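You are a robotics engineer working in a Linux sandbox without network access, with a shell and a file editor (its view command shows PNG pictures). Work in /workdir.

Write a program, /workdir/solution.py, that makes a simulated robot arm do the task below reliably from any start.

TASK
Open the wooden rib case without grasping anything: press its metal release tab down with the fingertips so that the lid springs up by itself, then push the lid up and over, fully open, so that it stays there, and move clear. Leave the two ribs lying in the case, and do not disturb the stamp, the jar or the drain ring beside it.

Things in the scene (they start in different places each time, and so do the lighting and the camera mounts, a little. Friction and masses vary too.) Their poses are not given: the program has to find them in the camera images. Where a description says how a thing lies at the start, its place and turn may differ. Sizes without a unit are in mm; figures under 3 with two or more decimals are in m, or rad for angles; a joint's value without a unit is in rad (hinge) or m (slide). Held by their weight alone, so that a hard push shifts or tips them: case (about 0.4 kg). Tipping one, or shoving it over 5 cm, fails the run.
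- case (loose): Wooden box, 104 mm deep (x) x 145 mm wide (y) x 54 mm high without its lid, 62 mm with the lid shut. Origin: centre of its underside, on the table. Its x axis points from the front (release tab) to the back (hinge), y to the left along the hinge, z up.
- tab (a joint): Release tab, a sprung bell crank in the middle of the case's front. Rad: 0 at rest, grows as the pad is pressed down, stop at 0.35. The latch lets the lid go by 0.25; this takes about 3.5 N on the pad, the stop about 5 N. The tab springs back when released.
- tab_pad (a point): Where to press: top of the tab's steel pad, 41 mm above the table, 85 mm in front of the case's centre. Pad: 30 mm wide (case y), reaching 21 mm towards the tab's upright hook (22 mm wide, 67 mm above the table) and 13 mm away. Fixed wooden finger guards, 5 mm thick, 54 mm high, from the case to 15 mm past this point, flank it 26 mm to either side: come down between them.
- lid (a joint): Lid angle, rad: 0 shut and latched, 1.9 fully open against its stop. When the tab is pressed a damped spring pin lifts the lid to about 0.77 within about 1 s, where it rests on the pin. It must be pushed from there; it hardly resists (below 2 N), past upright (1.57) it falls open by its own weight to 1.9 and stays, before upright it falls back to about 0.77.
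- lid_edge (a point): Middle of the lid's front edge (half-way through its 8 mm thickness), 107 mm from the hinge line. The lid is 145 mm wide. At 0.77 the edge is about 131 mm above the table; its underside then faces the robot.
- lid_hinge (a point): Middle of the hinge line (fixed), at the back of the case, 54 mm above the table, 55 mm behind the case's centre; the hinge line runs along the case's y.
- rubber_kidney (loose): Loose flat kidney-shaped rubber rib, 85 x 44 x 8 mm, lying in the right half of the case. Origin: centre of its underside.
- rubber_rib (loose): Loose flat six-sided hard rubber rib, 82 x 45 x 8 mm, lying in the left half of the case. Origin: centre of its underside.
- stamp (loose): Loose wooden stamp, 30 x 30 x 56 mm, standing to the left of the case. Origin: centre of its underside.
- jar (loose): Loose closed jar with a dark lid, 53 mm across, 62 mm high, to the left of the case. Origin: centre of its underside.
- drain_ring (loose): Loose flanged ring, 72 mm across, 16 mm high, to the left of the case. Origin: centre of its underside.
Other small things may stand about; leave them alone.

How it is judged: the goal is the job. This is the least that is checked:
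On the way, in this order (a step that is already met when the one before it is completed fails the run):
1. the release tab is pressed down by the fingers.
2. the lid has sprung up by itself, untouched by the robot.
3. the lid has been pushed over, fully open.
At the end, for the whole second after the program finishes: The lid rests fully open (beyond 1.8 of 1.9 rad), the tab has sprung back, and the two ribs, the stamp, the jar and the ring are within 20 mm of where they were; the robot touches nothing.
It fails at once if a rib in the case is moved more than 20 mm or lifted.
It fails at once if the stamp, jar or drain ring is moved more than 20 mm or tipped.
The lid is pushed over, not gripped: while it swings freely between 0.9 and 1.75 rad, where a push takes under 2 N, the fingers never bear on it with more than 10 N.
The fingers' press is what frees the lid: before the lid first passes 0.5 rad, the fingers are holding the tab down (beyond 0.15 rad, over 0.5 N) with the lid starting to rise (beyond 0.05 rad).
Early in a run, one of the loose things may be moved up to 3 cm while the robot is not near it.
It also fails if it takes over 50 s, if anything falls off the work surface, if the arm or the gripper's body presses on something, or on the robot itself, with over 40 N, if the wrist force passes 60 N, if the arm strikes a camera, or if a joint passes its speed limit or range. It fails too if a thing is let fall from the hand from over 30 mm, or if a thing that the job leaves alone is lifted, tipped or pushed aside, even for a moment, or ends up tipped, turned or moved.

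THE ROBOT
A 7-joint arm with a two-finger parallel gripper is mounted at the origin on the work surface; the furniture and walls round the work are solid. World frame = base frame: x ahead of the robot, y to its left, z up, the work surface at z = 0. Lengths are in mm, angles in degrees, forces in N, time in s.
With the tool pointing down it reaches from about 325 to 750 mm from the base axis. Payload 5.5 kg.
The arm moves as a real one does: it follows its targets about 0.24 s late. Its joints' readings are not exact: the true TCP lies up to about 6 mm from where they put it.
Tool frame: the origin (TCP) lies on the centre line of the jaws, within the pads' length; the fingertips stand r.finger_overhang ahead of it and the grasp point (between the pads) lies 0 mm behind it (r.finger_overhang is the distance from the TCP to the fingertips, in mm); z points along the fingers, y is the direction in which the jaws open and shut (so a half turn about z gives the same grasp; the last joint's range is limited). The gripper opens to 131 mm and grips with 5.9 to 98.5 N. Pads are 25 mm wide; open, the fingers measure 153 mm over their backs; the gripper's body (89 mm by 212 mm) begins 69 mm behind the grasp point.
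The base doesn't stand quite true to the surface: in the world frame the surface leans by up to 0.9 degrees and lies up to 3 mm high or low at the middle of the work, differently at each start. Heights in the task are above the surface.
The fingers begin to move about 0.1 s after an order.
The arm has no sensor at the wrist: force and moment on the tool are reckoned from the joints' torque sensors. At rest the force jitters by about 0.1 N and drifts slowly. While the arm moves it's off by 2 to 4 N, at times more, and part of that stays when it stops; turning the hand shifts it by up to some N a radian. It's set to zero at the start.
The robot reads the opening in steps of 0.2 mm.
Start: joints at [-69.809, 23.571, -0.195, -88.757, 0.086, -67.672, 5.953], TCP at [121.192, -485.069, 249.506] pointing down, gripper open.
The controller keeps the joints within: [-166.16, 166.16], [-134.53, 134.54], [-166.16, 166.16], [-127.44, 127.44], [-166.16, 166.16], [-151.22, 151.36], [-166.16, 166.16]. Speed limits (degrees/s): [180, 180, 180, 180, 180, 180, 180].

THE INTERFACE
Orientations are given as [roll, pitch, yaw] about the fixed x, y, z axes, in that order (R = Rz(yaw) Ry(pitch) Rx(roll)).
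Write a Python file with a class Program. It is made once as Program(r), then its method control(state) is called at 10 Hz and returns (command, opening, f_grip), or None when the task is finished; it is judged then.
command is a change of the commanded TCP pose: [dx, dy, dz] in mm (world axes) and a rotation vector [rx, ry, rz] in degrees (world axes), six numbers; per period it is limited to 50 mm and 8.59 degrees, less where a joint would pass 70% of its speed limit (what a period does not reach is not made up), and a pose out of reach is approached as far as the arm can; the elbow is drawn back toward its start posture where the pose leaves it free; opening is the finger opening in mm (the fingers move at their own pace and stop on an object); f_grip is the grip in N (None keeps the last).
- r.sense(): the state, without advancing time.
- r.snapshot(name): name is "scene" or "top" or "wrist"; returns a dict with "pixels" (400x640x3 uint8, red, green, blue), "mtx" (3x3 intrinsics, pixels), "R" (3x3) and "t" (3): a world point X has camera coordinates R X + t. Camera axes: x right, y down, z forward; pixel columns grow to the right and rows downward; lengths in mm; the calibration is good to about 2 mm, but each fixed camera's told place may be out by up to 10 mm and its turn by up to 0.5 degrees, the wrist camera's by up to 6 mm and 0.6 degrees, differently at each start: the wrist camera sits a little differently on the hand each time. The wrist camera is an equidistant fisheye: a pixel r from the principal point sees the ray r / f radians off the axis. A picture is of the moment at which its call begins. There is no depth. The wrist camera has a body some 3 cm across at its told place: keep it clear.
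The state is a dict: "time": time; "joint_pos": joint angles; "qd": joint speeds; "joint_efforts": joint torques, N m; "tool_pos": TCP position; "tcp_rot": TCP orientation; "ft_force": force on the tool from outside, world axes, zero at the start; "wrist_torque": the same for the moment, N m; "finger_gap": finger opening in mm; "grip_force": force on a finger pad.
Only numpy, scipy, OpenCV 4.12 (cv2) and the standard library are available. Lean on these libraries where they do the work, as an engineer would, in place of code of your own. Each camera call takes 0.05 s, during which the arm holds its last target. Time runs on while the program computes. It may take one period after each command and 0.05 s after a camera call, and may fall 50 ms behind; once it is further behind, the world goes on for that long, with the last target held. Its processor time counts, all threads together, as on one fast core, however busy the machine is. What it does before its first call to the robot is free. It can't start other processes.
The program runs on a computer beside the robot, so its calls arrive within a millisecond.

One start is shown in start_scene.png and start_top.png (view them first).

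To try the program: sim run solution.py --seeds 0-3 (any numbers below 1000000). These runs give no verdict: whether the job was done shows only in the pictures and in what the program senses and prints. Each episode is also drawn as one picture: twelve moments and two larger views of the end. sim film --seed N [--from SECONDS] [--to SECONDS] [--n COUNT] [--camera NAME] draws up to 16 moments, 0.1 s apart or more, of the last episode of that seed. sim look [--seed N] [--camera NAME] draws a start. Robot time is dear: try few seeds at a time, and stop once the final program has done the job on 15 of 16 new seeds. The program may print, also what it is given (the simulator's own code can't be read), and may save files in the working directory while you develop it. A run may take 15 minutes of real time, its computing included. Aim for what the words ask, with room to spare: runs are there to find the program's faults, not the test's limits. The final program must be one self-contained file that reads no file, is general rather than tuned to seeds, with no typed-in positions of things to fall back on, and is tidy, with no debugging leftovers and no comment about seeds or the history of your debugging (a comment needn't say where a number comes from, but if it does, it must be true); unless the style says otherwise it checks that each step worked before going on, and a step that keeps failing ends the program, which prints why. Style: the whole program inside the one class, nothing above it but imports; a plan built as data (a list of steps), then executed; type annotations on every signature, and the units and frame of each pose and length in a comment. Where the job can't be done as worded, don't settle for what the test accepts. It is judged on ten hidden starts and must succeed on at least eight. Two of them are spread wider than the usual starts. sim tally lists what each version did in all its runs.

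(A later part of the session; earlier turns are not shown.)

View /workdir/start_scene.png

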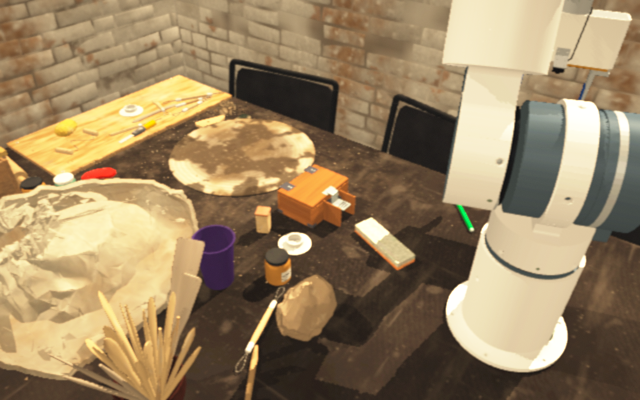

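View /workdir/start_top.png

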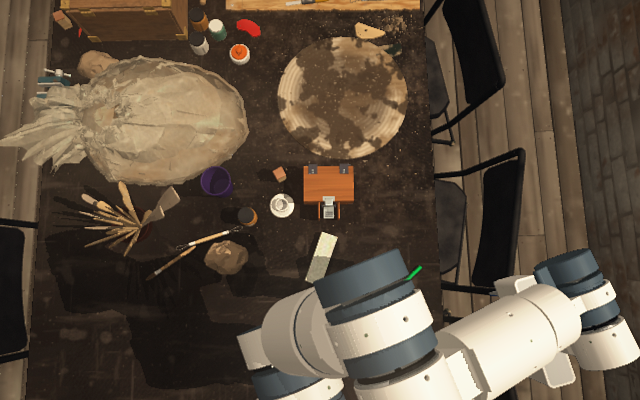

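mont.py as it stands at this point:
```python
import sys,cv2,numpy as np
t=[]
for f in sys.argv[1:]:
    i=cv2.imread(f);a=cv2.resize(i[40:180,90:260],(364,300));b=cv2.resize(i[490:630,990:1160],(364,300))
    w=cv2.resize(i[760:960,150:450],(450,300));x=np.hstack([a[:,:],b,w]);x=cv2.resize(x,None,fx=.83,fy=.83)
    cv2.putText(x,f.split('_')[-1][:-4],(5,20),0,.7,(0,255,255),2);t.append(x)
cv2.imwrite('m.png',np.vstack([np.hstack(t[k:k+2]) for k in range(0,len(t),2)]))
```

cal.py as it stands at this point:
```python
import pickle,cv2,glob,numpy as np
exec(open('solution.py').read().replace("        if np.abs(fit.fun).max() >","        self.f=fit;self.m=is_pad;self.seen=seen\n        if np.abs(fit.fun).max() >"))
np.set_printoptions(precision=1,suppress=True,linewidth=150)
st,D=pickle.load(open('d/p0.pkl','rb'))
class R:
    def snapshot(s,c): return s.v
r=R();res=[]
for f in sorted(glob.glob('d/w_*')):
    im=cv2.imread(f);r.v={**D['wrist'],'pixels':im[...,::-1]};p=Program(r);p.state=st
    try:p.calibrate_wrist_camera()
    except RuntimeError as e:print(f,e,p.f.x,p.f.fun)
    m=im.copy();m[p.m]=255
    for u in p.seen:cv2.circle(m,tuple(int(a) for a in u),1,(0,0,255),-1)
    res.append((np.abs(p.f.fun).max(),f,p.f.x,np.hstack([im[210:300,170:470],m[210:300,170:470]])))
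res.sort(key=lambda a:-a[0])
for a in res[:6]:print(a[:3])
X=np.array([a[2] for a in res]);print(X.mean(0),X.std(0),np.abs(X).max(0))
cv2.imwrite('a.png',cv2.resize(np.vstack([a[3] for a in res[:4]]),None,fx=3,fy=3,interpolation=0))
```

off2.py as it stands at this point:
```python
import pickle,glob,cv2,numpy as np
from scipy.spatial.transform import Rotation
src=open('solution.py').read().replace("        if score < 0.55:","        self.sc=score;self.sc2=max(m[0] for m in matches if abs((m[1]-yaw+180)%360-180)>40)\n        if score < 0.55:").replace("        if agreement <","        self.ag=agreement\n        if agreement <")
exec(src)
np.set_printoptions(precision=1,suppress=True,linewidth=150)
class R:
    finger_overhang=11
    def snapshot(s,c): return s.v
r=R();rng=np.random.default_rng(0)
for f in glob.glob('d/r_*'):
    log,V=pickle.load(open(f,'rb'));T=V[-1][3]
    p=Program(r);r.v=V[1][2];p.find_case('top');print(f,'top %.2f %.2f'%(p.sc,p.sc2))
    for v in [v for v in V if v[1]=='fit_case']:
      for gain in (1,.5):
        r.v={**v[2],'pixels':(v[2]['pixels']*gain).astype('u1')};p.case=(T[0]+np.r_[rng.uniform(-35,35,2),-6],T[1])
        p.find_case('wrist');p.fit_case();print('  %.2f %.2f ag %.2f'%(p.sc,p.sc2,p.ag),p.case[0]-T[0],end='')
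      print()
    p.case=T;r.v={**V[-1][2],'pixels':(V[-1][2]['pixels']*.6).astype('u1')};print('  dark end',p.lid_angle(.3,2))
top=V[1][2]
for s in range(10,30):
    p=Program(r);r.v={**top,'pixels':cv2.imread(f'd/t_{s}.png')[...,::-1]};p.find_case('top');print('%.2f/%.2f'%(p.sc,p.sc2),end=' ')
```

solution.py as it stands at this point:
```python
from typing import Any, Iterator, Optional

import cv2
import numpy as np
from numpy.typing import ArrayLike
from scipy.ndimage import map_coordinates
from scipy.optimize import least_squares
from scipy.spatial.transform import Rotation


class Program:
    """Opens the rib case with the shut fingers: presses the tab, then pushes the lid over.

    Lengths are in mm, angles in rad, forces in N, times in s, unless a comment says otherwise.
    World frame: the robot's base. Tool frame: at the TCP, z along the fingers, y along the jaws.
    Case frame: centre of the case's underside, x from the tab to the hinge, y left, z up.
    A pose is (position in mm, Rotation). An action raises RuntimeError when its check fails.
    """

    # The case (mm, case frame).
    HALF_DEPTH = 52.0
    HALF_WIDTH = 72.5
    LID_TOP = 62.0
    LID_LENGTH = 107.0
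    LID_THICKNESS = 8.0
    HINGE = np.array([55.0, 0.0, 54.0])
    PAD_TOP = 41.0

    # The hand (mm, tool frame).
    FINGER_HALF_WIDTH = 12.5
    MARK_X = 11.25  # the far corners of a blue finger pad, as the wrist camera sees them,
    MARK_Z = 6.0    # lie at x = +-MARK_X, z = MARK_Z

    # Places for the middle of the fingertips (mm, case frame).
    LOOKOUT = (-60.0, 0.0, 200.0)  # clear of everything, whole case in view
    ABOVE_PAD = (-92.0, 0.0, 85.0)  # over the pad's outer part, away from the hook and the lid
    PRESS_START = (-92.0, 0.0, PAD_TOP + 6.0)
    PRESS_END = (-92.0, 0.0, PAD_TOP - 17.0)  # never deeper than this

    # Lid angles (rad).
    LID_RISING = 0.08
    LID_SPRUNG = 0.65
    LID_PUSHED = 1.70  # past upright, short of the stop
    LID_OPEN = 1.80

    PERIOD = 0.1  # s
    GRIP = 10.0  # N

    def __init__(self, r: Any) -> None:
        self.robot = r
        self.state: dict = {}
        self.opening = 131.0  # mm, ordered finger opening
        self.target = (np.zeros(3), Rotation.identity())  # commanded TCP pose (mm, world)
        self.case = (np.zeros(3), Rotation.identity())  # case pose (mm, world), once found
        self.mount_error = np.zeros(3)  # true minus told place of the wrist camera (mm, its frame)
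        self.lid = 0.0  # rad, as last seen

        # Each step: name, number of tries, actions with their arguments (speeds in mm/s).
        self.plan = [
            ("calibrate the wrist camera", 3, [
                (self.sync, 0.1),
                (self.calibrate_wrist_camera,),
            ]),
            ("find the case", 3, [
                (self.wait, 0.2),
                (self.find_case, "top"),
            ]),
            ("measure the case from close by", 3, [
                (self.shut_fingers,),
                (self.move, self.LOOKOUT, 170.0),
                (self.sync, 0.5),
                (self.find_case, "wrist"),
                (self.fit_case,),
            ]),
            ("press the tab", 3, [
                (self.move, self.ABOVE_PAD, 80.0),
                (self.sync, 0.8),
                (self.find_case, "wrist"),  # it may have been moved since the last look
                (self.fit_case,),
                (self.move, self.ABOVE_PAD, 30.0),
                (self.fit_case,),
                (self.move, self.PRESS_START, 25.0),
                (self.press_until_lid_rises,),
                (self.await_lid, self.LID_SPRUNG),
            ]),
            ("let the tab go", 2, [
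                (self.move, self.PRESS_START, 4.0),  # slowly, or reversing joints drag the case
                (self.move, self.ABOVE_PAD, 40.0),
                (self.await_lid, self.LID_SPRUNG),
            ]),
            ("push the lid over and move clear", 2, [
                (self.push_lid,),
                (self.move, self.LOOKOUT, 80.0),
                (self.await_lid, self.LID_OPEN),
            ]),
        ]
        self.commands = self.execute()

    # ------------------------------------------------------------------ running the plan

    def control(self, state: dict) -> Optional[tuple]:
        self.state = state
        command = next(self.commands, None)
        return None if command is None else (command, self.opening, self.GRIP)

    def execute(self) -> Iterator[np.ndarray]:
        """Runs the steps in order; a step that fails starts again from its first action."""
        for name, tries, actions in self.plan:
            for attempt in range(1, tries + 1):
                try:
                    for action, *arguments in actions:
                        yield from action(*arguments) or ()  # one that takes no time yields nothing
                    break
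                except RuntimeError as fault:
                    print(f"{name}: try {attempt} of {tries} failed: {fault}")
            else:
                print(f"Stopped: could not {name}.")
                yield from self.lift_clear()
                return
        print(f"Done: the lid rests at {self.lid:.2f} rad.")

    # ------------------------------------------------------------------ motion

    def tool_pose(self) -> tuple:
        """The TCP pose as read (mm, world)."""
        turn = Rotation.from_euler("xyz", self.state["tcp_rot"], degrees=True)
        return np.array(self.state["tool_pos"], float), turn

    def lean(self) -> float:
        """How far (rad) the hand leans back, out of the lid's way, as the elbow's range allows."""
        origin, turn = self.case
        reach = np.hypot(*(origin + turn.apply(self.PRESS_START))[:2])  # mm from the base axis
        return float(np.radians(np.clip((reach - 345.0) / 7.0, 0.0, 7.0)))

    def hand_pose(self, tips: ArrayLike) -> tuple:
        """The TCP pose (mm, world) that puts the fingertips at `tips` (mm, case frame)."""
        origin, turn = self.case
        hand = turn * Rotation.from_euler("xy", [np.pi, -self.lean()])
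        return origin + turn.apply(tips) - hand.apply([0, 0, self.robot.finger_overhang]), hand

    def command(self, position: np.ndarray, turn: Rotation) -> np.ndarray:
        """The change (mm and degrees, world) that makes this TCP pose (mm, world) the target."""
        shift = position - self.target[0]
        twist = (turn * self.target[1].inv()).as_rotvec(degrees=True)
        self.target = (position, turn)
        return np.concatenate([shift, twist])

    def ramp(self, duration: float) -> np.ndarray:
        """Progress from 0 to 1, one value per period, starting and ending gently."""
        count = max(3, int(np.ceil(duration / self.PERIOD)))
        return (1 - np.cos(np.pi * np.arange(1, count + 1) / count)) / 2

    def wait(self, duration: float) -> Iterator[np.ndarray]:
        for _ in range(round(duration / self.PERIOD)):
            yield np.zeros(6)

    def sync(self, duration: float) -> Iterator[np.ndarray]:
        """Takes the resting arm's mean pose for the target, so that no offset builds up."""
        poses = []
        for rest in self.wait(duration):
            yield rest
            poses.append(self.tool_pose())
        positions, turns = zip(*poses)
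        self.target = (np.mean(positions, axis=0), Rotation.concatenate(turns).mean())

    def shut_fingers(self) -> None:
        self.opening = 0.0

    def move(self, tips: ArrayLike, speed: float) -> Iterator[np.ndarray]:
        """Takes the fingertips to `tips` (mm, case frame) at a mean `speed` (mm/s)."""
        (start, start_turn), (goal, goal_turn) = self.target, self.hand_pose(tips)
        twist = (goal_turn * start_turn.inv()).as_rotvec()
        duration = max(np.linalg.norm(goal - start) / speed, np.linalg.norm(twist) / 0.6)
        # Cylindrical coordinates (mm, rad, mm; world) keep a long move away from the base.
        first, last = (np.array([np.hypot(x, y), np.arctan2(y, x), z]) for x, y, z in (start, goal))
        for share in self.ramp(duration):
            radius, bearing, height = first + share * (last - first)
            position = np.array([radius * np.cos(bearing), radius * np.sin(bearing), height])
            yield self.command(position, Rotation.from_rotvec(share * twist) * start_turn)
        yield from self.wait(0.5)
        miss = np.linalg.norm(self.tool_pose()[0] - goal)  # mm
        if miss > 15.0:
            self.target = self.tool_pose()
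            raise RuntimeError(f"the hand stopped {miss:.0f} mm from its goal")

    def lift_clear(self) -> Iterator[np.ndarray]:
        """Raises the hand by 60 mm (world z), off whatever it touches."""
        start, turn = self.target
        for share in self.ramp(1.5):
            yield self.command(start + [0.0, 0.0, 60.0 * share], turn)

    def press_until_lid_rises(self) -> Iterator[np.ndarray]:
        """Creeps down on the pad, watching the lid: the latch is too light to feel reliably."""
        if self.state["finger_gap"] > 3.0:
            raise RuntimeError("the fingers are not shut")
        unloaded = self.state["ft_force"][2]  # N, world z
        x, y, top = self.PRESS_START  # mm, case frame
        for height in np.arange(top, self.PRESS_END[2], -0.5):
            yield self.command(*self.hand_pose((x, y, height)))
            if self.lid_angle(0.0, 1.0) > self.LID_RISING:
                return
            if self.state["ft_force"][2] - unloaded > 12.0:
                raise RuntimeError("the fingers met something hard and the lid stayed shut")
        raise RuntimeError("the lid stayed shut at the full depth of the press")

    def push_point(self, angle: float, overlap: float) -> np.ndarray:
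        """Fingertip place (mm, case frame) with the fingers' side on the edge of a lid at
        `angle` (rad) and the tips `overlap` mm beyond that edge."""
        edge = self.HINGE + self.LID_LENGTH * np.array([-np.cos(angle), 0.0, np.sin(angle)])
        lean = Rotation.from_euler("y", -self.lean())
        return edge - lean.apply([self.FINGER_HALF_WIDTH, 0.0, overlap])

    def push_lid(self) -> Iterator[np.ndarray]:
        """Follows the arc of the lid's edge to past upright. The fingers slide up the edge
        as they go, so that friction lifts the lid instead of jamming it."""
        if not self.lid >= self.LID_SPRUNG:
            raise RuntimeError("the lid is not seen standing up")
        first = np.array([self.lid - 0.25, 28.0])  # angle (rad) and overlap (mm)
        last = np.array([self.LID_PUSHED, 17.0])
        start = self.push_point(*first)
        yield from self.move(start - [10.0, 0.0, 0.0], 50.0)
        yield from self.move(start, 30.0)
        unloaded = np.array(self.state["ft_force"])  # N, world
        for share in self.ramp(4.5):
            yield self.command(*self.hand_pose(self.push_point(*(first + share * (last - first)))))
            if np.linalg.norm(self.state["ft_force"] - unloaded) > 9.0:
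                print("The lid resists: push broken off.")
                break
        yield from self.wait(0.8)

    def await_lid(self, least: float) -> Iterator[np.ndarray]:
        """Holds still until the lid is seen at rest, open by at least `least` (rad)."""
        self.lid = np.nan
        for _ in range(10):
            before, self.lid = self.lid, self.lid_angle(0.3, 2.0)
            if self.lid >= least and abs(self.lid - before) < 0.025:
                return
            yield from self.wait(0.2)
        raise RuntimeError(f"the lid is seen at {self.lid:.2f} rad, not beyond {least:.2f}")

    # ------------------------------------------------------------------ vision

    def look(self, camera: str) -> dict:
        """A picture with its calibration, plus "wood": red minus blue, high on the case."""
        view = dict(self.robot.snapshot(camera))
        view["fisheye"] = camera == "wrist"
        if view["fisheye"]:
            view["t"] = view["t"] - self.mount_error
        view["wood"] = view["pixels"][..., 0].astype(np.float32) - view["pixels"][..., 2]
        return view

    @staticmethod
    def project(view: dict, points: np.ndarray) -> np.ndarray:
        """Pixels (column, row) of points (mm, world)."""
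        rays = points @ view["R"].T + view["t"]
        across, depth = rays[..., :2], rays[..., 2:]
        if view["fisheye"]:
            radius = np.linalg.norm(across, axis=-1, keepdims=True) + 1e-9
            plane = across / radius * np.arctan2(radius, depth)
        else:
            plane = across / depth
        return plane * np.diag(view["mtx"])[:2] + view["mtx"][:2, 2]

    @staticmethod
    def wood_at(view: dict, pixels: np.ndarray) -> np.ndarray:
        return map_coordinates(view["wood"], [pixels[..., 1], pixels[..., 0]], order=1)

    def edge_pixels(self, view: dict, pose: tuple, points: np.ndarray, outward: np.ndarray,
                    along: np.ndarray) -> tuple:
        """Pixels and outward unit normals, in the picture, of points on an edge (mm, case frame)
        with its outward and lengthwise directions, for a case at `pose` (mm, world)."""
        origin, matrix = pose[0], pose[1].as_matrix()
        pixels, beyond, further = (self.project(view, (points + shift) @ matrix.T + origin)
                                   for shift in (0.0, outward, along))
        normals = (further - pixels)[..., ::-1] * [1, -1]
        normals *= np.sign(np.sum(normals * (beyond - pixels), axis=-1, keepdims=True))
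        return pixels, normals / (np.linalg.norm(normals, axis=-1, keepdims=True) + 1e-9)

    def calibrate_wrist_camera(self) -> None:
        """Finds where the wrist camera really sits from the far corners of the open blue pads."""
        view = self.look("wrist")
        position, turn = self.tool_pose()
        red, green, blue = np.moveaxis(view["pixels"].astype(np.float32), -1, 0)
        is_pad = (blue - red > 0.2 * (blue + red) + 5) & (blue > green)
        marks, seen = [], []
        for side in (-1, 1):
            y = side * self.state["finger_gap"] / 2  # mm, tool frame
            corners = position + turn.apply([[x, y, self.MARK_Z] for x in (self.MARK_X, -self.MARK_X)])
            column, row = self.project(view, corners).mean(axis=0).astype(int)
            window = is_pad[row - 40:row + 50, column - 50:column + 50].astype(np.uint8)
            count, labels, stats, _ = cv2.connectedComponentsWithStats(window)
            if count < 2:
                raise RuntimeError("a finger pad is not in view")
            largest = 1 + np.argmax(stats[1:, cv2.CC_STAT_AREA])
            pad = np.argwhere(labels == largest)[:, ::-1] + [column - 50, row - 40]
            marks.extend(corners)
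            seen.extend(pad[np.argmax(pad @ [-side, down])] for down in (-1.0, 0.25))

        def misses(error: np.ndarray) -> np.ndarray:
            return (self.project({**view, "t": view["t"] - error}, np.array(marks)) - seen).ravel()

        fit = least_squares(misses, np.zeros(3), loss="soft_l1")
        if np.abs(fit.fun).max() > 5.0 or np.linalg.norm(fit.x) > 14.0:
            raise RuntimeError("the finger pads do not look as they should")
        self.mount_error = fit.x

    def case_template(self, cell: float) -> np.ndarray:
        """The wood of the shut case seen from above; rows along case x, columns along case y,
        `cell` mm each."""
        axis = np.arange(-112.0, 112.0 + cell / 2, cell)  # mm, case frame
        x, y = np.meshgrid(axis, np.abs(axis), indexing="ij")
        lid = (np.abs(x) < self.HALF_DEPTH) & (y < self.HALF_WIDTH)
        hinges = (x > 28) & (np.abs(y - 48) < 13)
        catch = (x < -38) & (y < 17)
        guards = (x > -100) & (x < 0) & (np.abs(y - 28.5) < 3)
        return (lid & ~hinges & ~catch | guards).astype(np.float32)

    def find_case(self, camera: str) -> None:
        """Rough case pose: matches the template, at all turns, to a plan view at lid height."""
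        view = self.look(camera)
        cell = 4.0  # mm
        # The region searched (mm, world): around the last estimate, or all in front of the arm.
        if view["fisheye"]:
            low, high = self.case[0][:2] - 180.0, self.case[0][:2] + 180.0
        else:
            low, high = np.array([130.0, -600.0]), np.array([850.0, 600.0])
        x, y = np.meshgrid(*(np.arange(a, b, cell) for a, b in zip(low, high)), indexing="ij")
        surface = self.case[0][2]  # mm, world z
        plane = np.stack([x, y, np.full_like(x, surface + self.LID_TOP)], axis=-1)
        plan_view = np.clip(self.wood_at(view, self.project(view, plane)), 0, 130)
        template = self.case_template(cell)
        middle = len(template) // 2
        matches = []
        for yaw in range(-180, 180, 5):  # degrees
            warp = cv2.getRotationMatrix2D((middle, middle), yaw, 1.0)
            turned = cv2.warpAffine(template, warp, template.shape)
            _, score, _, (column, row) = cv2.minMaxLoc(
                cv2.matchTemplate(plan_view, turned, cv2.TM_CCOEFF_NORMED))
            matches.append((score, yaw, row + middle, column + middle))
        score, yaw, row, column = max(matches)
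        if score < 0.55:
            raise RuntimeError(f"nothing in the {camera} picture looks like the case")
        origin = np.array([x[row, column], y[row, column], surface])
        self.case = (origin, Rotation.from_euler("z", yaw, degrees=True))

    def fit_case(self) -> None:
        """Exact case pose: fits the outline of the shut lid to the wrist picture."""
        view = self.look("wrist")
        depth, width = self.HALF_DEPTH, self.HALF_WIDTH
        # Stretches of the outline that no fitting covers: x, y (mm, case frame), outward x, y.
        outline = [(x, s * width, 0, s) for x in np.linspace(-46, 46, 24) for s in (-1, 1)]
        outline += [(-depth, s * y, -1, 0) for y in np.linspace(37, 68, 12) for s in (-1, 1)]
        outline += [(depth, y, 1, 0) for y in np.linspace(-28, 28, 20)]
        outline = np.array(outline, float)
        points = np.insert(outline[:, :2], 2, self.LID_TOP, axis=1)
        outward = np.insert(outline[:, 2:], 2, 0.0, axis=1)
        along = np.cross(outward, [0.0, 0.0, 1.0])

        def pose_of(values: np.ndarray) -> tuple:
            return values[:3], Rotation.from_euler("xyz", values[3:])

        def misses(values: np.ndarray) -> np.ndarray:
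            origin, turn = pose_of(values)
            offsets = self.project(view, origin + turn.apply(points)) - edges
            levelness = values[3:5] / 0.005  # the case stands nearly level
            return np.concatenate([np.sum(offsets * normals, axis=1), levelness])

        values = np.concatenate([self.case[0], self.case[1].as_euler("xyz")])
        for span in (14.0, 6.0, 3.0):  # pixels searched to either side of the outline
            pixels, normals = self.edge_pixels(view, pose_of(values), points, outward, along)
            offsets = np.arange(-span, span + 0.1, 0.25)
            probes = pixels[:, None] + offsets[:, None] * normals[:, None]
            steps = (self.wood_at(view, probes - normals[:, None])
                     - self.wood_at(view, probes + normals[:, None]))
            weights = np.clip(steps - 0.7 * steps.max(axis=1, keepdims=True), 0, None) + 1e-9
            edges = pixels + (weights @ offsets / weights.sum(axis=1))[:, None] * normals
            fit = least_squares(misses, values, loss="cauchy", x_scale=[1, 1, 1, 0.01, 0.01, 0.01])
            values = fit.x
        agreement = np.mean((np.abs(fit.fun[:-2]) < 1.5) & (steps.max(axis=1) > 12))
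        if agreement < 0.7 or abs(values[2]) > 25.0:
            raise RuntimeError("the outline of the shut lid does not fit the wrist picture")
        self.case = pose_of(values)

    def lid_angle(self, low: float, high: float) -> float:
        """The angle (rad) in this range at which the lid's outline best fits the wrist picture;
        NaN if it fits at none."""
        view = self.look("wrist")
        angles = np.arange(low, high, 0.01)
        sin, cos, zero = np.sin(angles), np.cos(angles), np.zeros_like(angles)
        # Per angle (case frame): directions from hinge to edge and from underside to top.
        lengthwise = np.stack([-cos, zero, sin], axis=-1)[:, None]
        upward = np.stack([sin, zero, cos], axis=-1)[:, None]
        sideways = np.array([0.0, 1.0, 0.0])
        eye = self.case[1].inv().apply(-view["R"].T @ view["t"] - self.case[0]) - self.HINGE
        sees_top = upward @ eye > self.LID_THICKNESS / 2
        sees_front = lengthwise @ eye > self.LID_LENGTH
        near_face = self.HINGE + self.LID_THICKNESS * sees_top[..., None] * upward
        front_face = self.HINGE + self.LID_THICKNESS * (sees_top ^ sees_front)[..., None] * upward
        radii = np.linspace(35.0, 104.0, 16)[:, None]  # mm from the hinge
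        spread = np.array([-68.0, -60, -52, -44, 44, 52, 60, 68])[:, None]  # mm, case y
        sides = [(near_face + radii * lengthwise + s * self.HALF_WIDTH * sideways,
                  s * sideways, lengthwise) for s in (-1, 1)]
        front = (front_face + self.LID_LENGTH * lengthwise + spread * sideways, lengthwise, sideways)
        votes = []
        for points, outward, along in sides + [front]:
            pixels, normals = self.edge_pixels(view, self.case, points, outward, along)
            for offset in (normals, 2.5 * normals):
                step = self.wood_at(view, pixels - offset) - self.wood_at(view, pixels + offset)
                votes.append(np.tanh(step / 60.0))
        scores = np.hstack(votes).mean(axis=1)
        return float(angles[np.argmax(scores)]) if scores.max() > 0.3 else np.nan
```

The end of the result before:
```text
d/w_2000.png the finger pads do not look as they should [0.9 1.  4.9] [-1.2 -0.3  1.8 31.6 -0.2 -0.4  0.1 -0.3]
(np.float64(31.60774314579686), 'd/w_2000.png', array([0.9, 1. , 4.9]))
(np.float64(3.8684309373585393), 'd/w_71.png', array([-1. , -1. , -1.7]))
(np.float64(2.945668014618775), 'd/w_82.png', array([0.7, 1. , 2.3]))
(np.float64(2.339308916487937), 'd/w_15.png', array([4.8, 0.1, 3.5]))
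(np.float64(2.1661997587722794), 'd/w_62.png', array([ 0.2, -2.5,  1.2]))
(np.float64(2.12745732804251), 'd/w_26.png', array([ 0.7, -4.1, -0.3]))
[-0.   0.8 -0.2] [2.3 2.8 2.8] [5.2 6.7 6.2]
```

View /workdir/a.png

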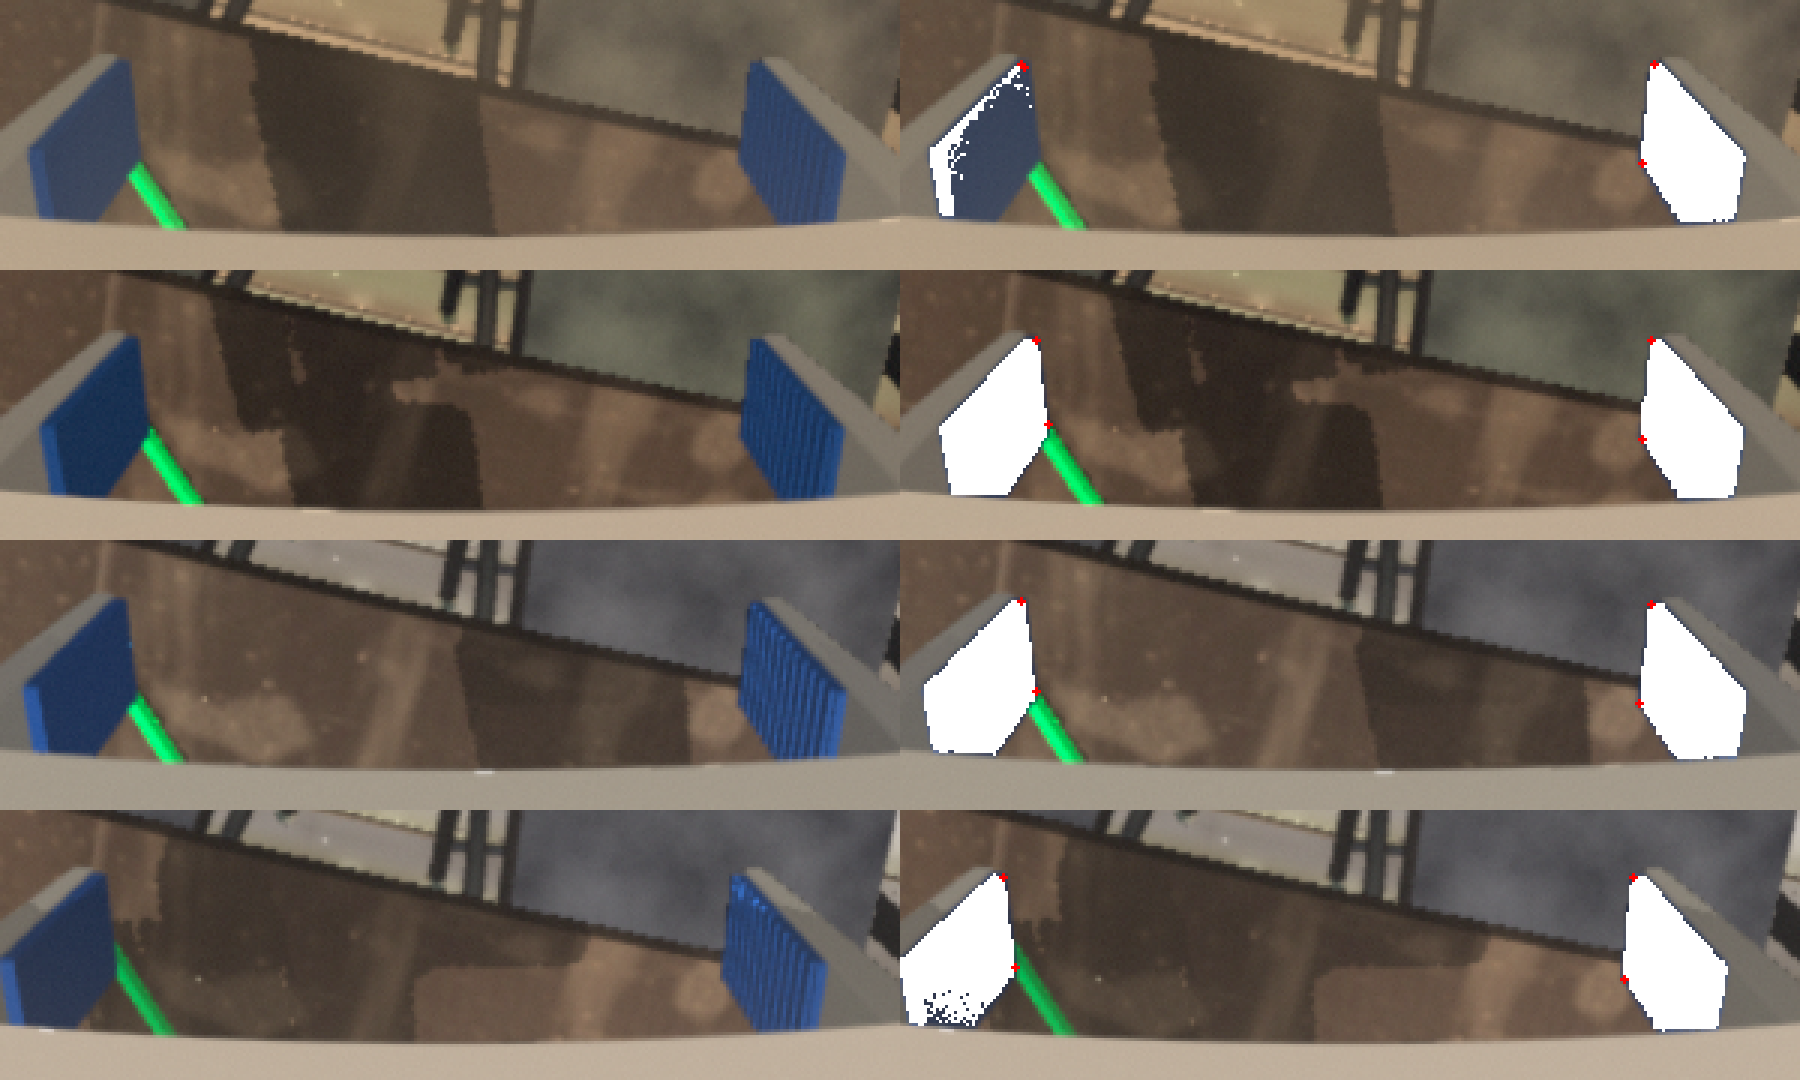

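```bash
cd /workdir; python3 - <<'E'
s=open('solution.py').read()
s=s.replace("        is_pad = (blue - red > 0.2 * (blue + red) + 5) & (blue > green)\n","        blueness = blue - np.maximum(red, green)\n")
s=s.replace('''            window = is_pad[row - 40:row + 50, column - 50:column + 50].astype(np.uint8)
            count, labels, stats, _ = cv2.connectedComponentsWithStats(window)
''','''            window = blueness[row - 40:row + 50, column - 50:column + 50]
            pad_level = np.percentile(window, 93)  # the pad fills about a seventh of the window
            is_pad = (window > max(0.45 * pad_level, 3.0)).astype(np.uint8)
            count, labels, stats, _ = cv2.connectedComponentsWithStats(is_pad, connectivity=4)
''')
s=s.replace('''        fit = least_squares(misses, np.zeros(3), loss="soft_l1")
        if np.abs(fit.fun).max() > 5.0 or np.linalg.norm(fit.x) > 14.0:
''','''        fit = least_squares(misses, np.zeros(3), loss="soft_l1")
        corners_fitted = np.sum(np.linalg.norm(fit.fun.reshape(-1, 2), axis=1) < 4.0)  # pixels
        if corners_fitted < 3 or np.linalg.norm(fit.x) > 14.0:
''')
open('solution.py','w').write(s)
s=open('cal.py').read()
s=s.replace('''"        if np.abs(fit.fun).max() >","        self.f=fit;self.m=is_pad;self.seen=seen\\n        if np.abs(fit.fun).max() >"''','''"        if corners_fitted","        self.f=fit;self.seen=seen\\n        if corners_fitted"''').replace(";m[p.m]=255","")
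open('cal.py','w').write(s)
E
python3 cal.py
sed -e 's/im=cv2.imread(f);/im=(cv2.imread(f)*.85+[8,16,26]).clip(0,255).astype("u1");/' -e "s/'a.png'/'b.png'/" cal.py > cal2.py; python3 cal2.py
sed -e 's/im=cv2.imread(f);/im=(cv2.imread(f)*[1.1,1,.92]).clip(0,255).astype("u1");/' -e "s/'a.png'/'b.png'/" cal.py > cal2.py; python3 cal2.py
```

```text
(np.float64(4.677316693270313), 'd/w_26.png', array([ 0.7, -4.1, -0.3]))
(np.float64(4.468695526440399), 'd/w_71.png', array([-0.9, -0.6, -1.1]))
(np.float64(3.5741978065365743), 'd/w_82.png', array([0.3, 1.2, 2.3]))
(np.float64(2.644470496365102), 'd/w_23.png', array([-1.6, -1.7,  4.1]))
(np.float64(2.5344262317821062), 'd/w_19.png', array([ 2.4,  0.2, -0.6]))
(np.float64(2.3155906315083143), 'd/w_17.png', array([-0.2,  3.5,  4.6]))
[-0.1  0.8 -0.3] [2.3 2.8 2.7] [5.5 7.  5.7]
(np.float64(4.528981970104326), 'd/w_18.png', array([-1.6, -3.4,  2.1]))
(np.float64(3.095439494997379), 'd/w_17.png', array([0.1, 3.3, 4.6]))
(np.float64(2.9639333477794594), 'd/w_62.png', array([ 0.4, -2.7,  0.6]))
(np.float64(2.374640856345138), 'd/w_57.png', array([-0.5,  2.9,  4.6]))
(np.float64(2.183649406944596), 'd/w_32.png', array([0.2, 0.9, 2.8]))
(np.float64(2.1453441090164347), 'd/w_16.png', array([-0.2, -3.2,  2.2]))
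[-0.   0.8 -0. ] [2.3 2.8 2.8] [5.4 6.7 5.7]
(np.float64(3.4785982346539868), 'd/w_71.png', array([-0.9, -0.6, -1.1]))
(np.float64(3.2413126152600853), 'd/w_82.png', array([0.5, 1.5, 2.8]))
(np.float64(2.644470496365102), 'd/w_23.png', array([-1.6, -1.7,  4.1]))
(np.float64(2.5400445068573845), 'd/w_52.png', array([-0.3, -1.6, -5.7]))
(np.float64(2.5077212418888735), 'd/w_62.png', array([ 0.4, -2.6, -0.4]))
(np.float64(2.3275731715664847), 'd/w_32.png', array([0.5, 1.1, 1.8]))
[-0.   0.9 -0.5] [2.3 2.7 2.7] [5.4 7.  6.2]
```

```bash
cd /workdir; for s in $(seq 30 79); do f=$(sim look --seed $s --camera top | awk '{print $2}'); cp $f d/t_$s.png; done
python3 - <<'E'
s=open('off2.py').read()
a=s.index("for f in glob");b=s.index("top=V")
s=s[:a]+'''top=pickle.load(open('d/p0.pkl','rb'))[1]['top'];A=[]
for s in range(10,80):
    p=Program(r);r.v={**top,'pixels':cv2.imread(f'd/t_{s}.png')[...,::-1]};p.find_case('top');A.append([p.sc*100,(p.sc-p.sc2)*100,*p.case[0][:2],p.case[1].as_euler('xyz',degrees=True)[2],np.degrees(p.lean())])
print(np.min(A,0),np.max(A,0))
'''
exec(s)
E
sim run solution.py --seeds 2000,3000-3007 | tee o.txt | grep -v -e drawn -e printed; python3 mont.py $(grep -o '/workdir/pics/.*_300.*png' o.txt)
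```

View /workdir/m.png

```text
[  88.1   13.2  366.  -300.   -50.     3.6] [ 96.5  17.8 506.   12.   35.    7. ]
seed 2000: ran (32.1 s)
  peaks (forces smoothed over 0.04 s; joint_speed as a share of its limit): {'wrist_N': 4.84, 'joint_speed': 0.13}
    Done: the lid rests at 1.90 rad.
seed 3000: ran (32.9 s)
  peaks (forces smoothed over 0.04 s; joint_speed as a share of its limit): {'wrist_N': 4.92, 'joint_speed': 0.13}
    Done: the lid rests at 1.89 rad.
seed 3001: ran (32.85 s)
  peaks (forces smoothed over 0.04 s; joint_speed as a share of its limit): {'wrist_N': 4.3, 'joint_speed': 0.15}
    Done: the lid rests at 1.89 rad.
seed 3002: ran (31.95 s)
  peaks (forces smoothed over 0.04 s; joint_speed as a share of its limit): {'wrist_N': 4.93, 'joint_speed': 0.13}
    Done: the lid rests at 1.90 rad.
seed 3003: ran (32.45 s)
  peaks (forces smoothed over 0.04 s; joint_speed as a share of its limit): {'wrist_N': 5.1, 'joint_speed': 0.16}
    Done: the lid rests at 1.89 rad.
seed 3004: ran (32.7 s)
  peaks (forces smoothed over 0.04 s; joint_speed as a share of its limit): {'wrist_N': 4.86, 'joint_speed': 0.13}
    Done: the lid rests at 1.90 rad.
seed 3005: ran (33.45 s)
  peaks (forces smoothed over 0.04 s; joint_speed as a share of its limit): {'wrist_N': 4.73, 'joint_speed': 0.14}
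    Done: the lid rests at 1.91 rad.
seed 3006: ran (32.8 s)
  peaks (forces smoothed over 0.04 s; joint_speed as a share of its limit): {'wrist_N': 4.68, 'joint_speed': 0.15}
    Done: the lid rests at 1.89 rad.
seed 3007: ran (32.65 s)
  peaks (forces smoothed over 0.04 s; joint_speed as a share of its limit): {'wrist_N': 4.71, 'joint_speed': 0.14}
    Done: the lid rests at 1.90 rad.
9 run
```

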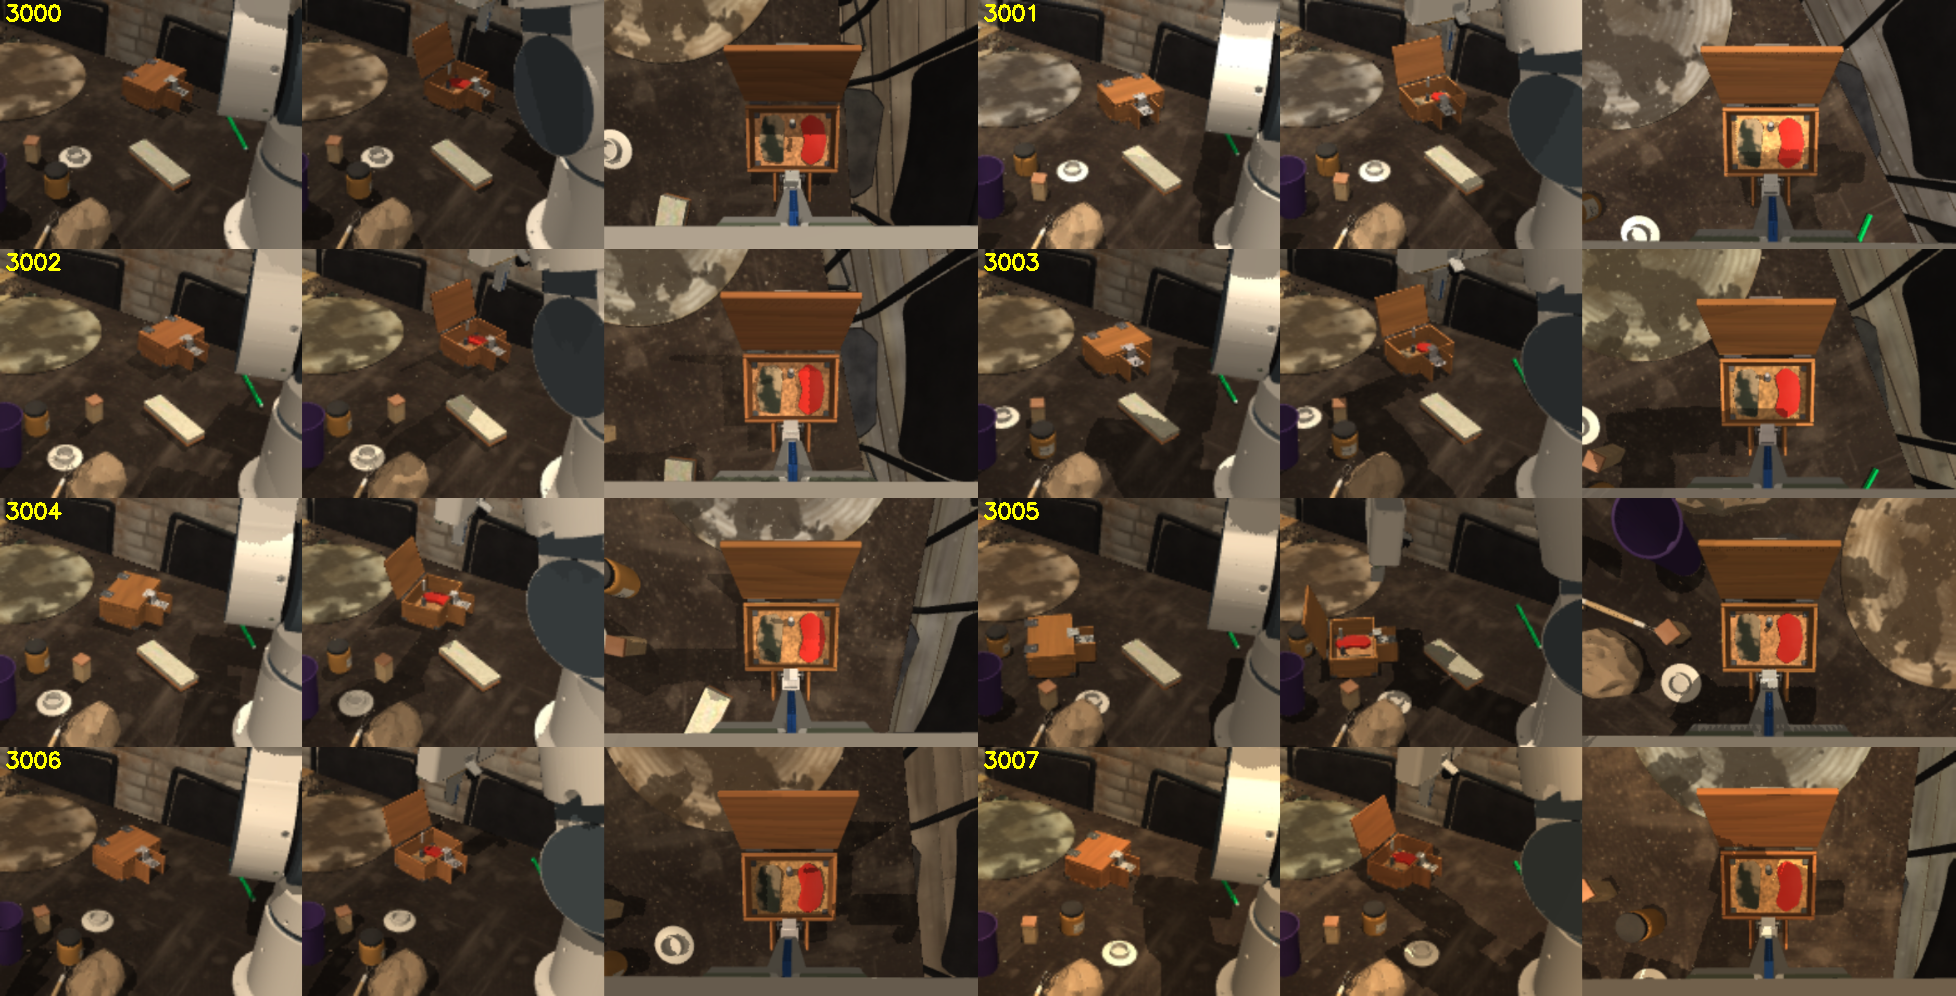

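```bash
cd /workdir; python3 - <<'E' > sel.txt
s=open('off2.py').read()
a=s.index("for f in glob")
s=s[:a]+'''top=pickle.load(open('d/p0.pkl','rb'))[1]['top'];A=[]
for s in range(30,80):
    p=Program(r);r.v={**top,'pixels':cv2.imread(f'd/t_{s}.png')[...,::-1]};p.find_case('top');A.append([s,np.hypot(*p.case[0][:2]),p.case[1].as_euler('xyz',degrees=True)[2],p.lean()])
A=np.array(A);S=[]
for i in list(np.argsort(A[:,3])[:2])+[A[:,2].argmin(),A[:,2].argmax()]:
    if int(A[i,0]) not in S:S.append(int(A[i,0]))
print(','.join(map(str,(S+list(range(3008,3016)))[:8])))
'''
exec(s)
E
cat sel.txt; sim run solution.py --seeds $(cat sel.txt) | tee o.txt | grep -v -e drawn -e printed; python3 mont.py $(grep -o '/workdir/pics/.*png' o.txt); sim tally; sed -n 1,125p solution.py; awk 'length>100' solution.py
```

View /workdir/m.png

```text
68,78,47,34,3008,3009,3010,3011
seed 68: ran (33.15 s)
  peaks (forces smoothed over 0.04 s; joint_speed as a share of its limit): {'wrist_N': 4.72, 'joint_speed': 0.15}
    Done: the lid rests at 1.88 rad.
seed 78: ran (33.05 s)
  peaks (forces smoothed over 0.04 s; joint_speed as a share of its limit): {'wrist_N': 5.06, 'joint_speed': 0.14}
    Done: the lid rests at 1.90 rad.
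seed 47: ran (32.85 s)
  peaks (forces smoothed over 0.04 s; joint_speed as a share of its limit): {'wrist_N': 5.08, 'joint_speed': 0.18}
    Done: the lid rests at 1.89 rad.
seed 34: ran (32.5 s)
  peaks (forces smoothed over 0.04 s; joint_speed as a share of its limit): {'wrist_N': 4.94, 'joint_speed': 0.14}
    Done: the lid rests at 1.91 rad.
seed 3008: ran (32.95 s)
  peaks (forces smoothed over 0.04 s; joint_speed as a share of its limit): {'wrist_N': 4.84, 'joint_speed': 0.14}
    Done: the lid rests at 1.90 rad.
seed 3009: ran (32.45 s)
  peaks (forces smoothed over 0.04 s; joint_speed as a share of its limit): {'wrist_N': 5.09, 'joint_speed': 0.14}
    Done: the lid rests at 1.89 rad.
seed 3010: ran (32.35 s)
  peaks (forces smoothed over 0.04 s; joint_speed as a share of its limit): {'wrist_N': 4.74, 'joint_speed': 0.16}
    Done: the lid rests at 1.89 rad.
seed 3011: ran (32.8 s)
  peaks (forces smoothed over 0.04 s; joint_speed as a share of its limit): {'wrist_N': 4.58, 'joint_speed': 0.12}
    Done: the lid rests at 1.90 rad.
8 run
version 1, probe0.py: 1 runs, on seeds 1; peak wrist force 1 N, highest fall 0 mm, largest shift of a thing to be left alone 0 mm
version 2, probe1.py: 1 runs, on seeds 8; peak wrist force 1 N, highest fall 0 mm, largest shift of a thing to be left alone 0 mm
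version 3, dev.py: 1 runs, on seeds 8; peak wrist force 4 N, highest fall 0 mm, largest shift of a thing to be left alone 0 mm
version 4, dev.py: 4 runs, on seeds 16,21,25,28; peak wrist force 5 N, highest fall 0 mm, largest shift of a thing to be left alone 2 mm
version 5, solution.py: 8 runs, on seeds 1000-1007; peak wrist force 5 N, highest fall 0 mm, largest shift of a thing to be left alone 4 mm
version 6, dev.py: 1 runs, on seeds 1002; peak wrist force 4 N, highest fall 0 mm, largest shift of a thing to be left alone 4 mm
version 7, dev.py: 1 runs, on seeds 1002; peak wrist force 4 N, highest fall 0 mm, largest shift of a thing to be left alone 0 mm
version 8, solution.py: 8 runs, on seeds 2000-2007; peak wrist force 5 N, highest fall 0 mm, largest shift of a thing to be left alone 1 mm
version 9, solution.py as it stands: 17 runs, on seeds 34,47,68,78,2000,3000-3011; peak wrist force 5 N, highest fall 0 mm, largest shift of a thing to be left alone 1 mm
from typing import Any, Iterator, Optional

import cv2
import numpy as np
from numpy.typing import ArrayLike
from scipy.ndimage import map_coordinates
from scipy.optimize import least_squares
from scipy.spatial.transform import Rotation


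class Program:
    """Opens the rib case with the shut fingers: presses the tab, then pushes the lid over.

    Lengths are in mm, angles in rad, forces in N, times in s, unless a comment says otherwise.
    World frame: the robot's base. Tool frame: at the TCP, z along the fingers, y along the jaws.
    Case frame: centre of the case's underside, x from the tab to the hinge, y left, z up.
    A pose is (position in mm, Rotation). An action raises RuntimeError when its check fails.
    """

    # The case (mm, case frame).
    HALF_DEPTH = 52.0
    HALF_WIDTH = 72.5
    LID_TOP = 62.0
    LID_LENGTH = 107.0
    LID_THICKNESS = 8.0
    HINGE = np.array([55.0, 0.0, 54.0])
    PAD_TOP = 41.0

    # The hand (mm, tool frame).
    FINGER_HALF_WIDTH = 12.5
    MARK_X = 11.25  # the far corners of a blue finger pad, as the wrist camera sees them,
    MARK_Z = 6.0    # lie at x = +-MARK_X, z = MARK_Z

    # Places for the middle of the fingertips (mm, case frame).
    LOOKOUT = (-60.0, 0.0, 200.0)  # clear of everything, whole case in view
    ABOVE_PAD = (-92.0, 0.0, 85.0)  # over the pad's outer part, away from the hook and the lid
    PRESS_START = (-92.0, 0.0, PAD_TOP + 6.0)
    PRESS_END = (-92.0, 0.0, PAD_TOP - 17.0)  # never deeper than this

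    # Lid angles (rad).
    LID_RISING = 0.08
    LID_SPRUNG = 0.65
    LID_PUSHED = 1.70  # past upright, short of the stop
    LID_OPEN = 1.80

    PERIOD = 0.1  # s
    GRIP = 10.0  # N

    def __init__(self, r: Any) -> None:
        self.robot = r
        self.state: dict = {}
        self.opening = 131.0  # mm, ordered finger opening
        self.target = (np.zeros(3), Rotation.identity())  # commanded TCP pose (mm, world)
        self.case = (np.zeros(3), Rotation.identity())  # case pose (mm, world), once found
        self.mount_error = np.zeros(3)  # true minus told place of the wrist camera (mm, its frame)
        self.lid = 0.0  # rad, as last seen

        # Each step: name, number of tries, actions with their arguments (speeds in mm/s).
        self.plan = [
            ("calibrate the wrist camera", 3, [
                (self.sync, 0.1),
                (self.calibrate_wrist_camera,),
            ]),
            ("find the case", 3, [
                (self.wait, 0.2),
                (self.find_case, "top"),
            ]),
            ("measure the case from close by", 3, [
                (self.shut_fingers,),
                (self.move, self.LOOKOUT, 170.0),
                (self.sync, 0.5),
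                (self.find_case, "wrist"),
                (self.fit_case,),
            ]),
            ("press the tab", 3, [
                (self.move, self.ABOVE_PAD, 80.0),
                (self.sync, 0.8),
                (self.find_case, "wrist"),  # it may have been moved since the last look
                (self.fit_case,),
                (self.move, self.ABOVE_PAD, 30.0),
                (self.fit_case,),
                (self.move, self.PRESS_START, 25.0),
                (self.press_until_lid_rises,),
                (self.await_lid, self.LID_SPRUNG),
            ]),
            ("let the tab go", 2, [
                (self.move, self.PRESS_START, 4.0),  # slowly, or reversing joints drag the case
                (self.move, self.ABOVE_PAD, 40.0),
                (self.await_lid, self.LID_SPRUNG),
            ]),
            ("push the lid over and move clear", 2, [
                (self.push_lid,),
                (self.move, self.LOOKOUT, 80.0),
                (self.await_lid, self.LID_OPEN),
            ]),
        ]
        self.commands = self.execute()

    # ------------------------------------------------------------------ running the plan

    def control(self, state: dict) -> Optional[tuple]:
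        self.state = state
        command = next(self.commands, None)
        return None if command is None else (command, self.opening, self.GRIP)

    def execute(self) -> Iterator[np.ndarray]:
        """Runs the steps in order; a step that fails starts again from its first action."""
        for name, tries, actions in self.plan:
            for attempt in range(1, tries + 1):
                try:
                    for action, *arguments in actions:
                        yield from action(*arguments) or ()  # one that takes no time yields nothing
                    break
                except RuntimeError as fault:
                    print(f"{name}: try {attempt} of {tries} failed: {fault}")
            else:
                print(f"Stopped: could not {name}.")
                yield from self.lift_clear()
                return
        print(f"Done: the lid rests at {self.lid:.2f} rad.")

    # ------------------------------------------------------------------ motion

    def tool_pose(self) -> tuple:
        """The TCP pose as read (mm, world)."""
            corners = position + turn.apply([[x, y, self.MARK_Z] for x in (self.MARK_X, -self.MARK_X)])
        front = (front_face + self.LID_LENGTH * lengthwise + spread * sideways, lengthwise, sideways)
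```

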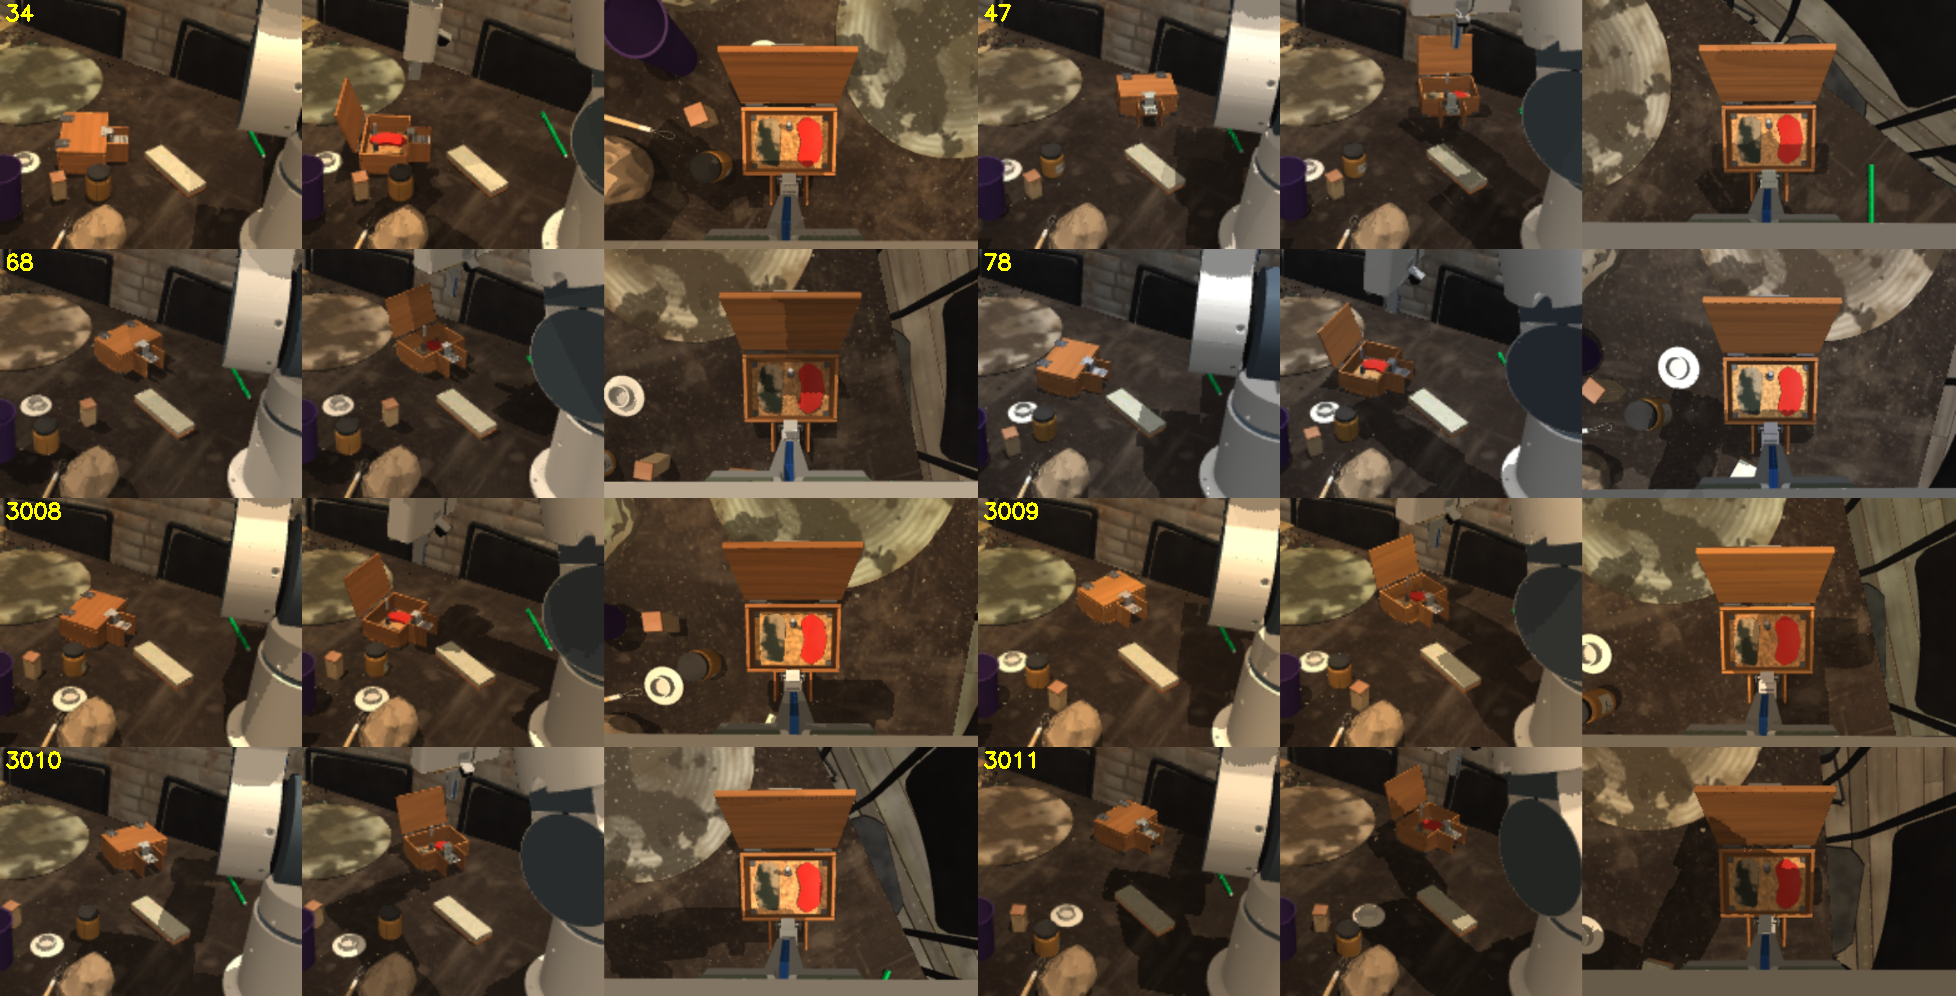

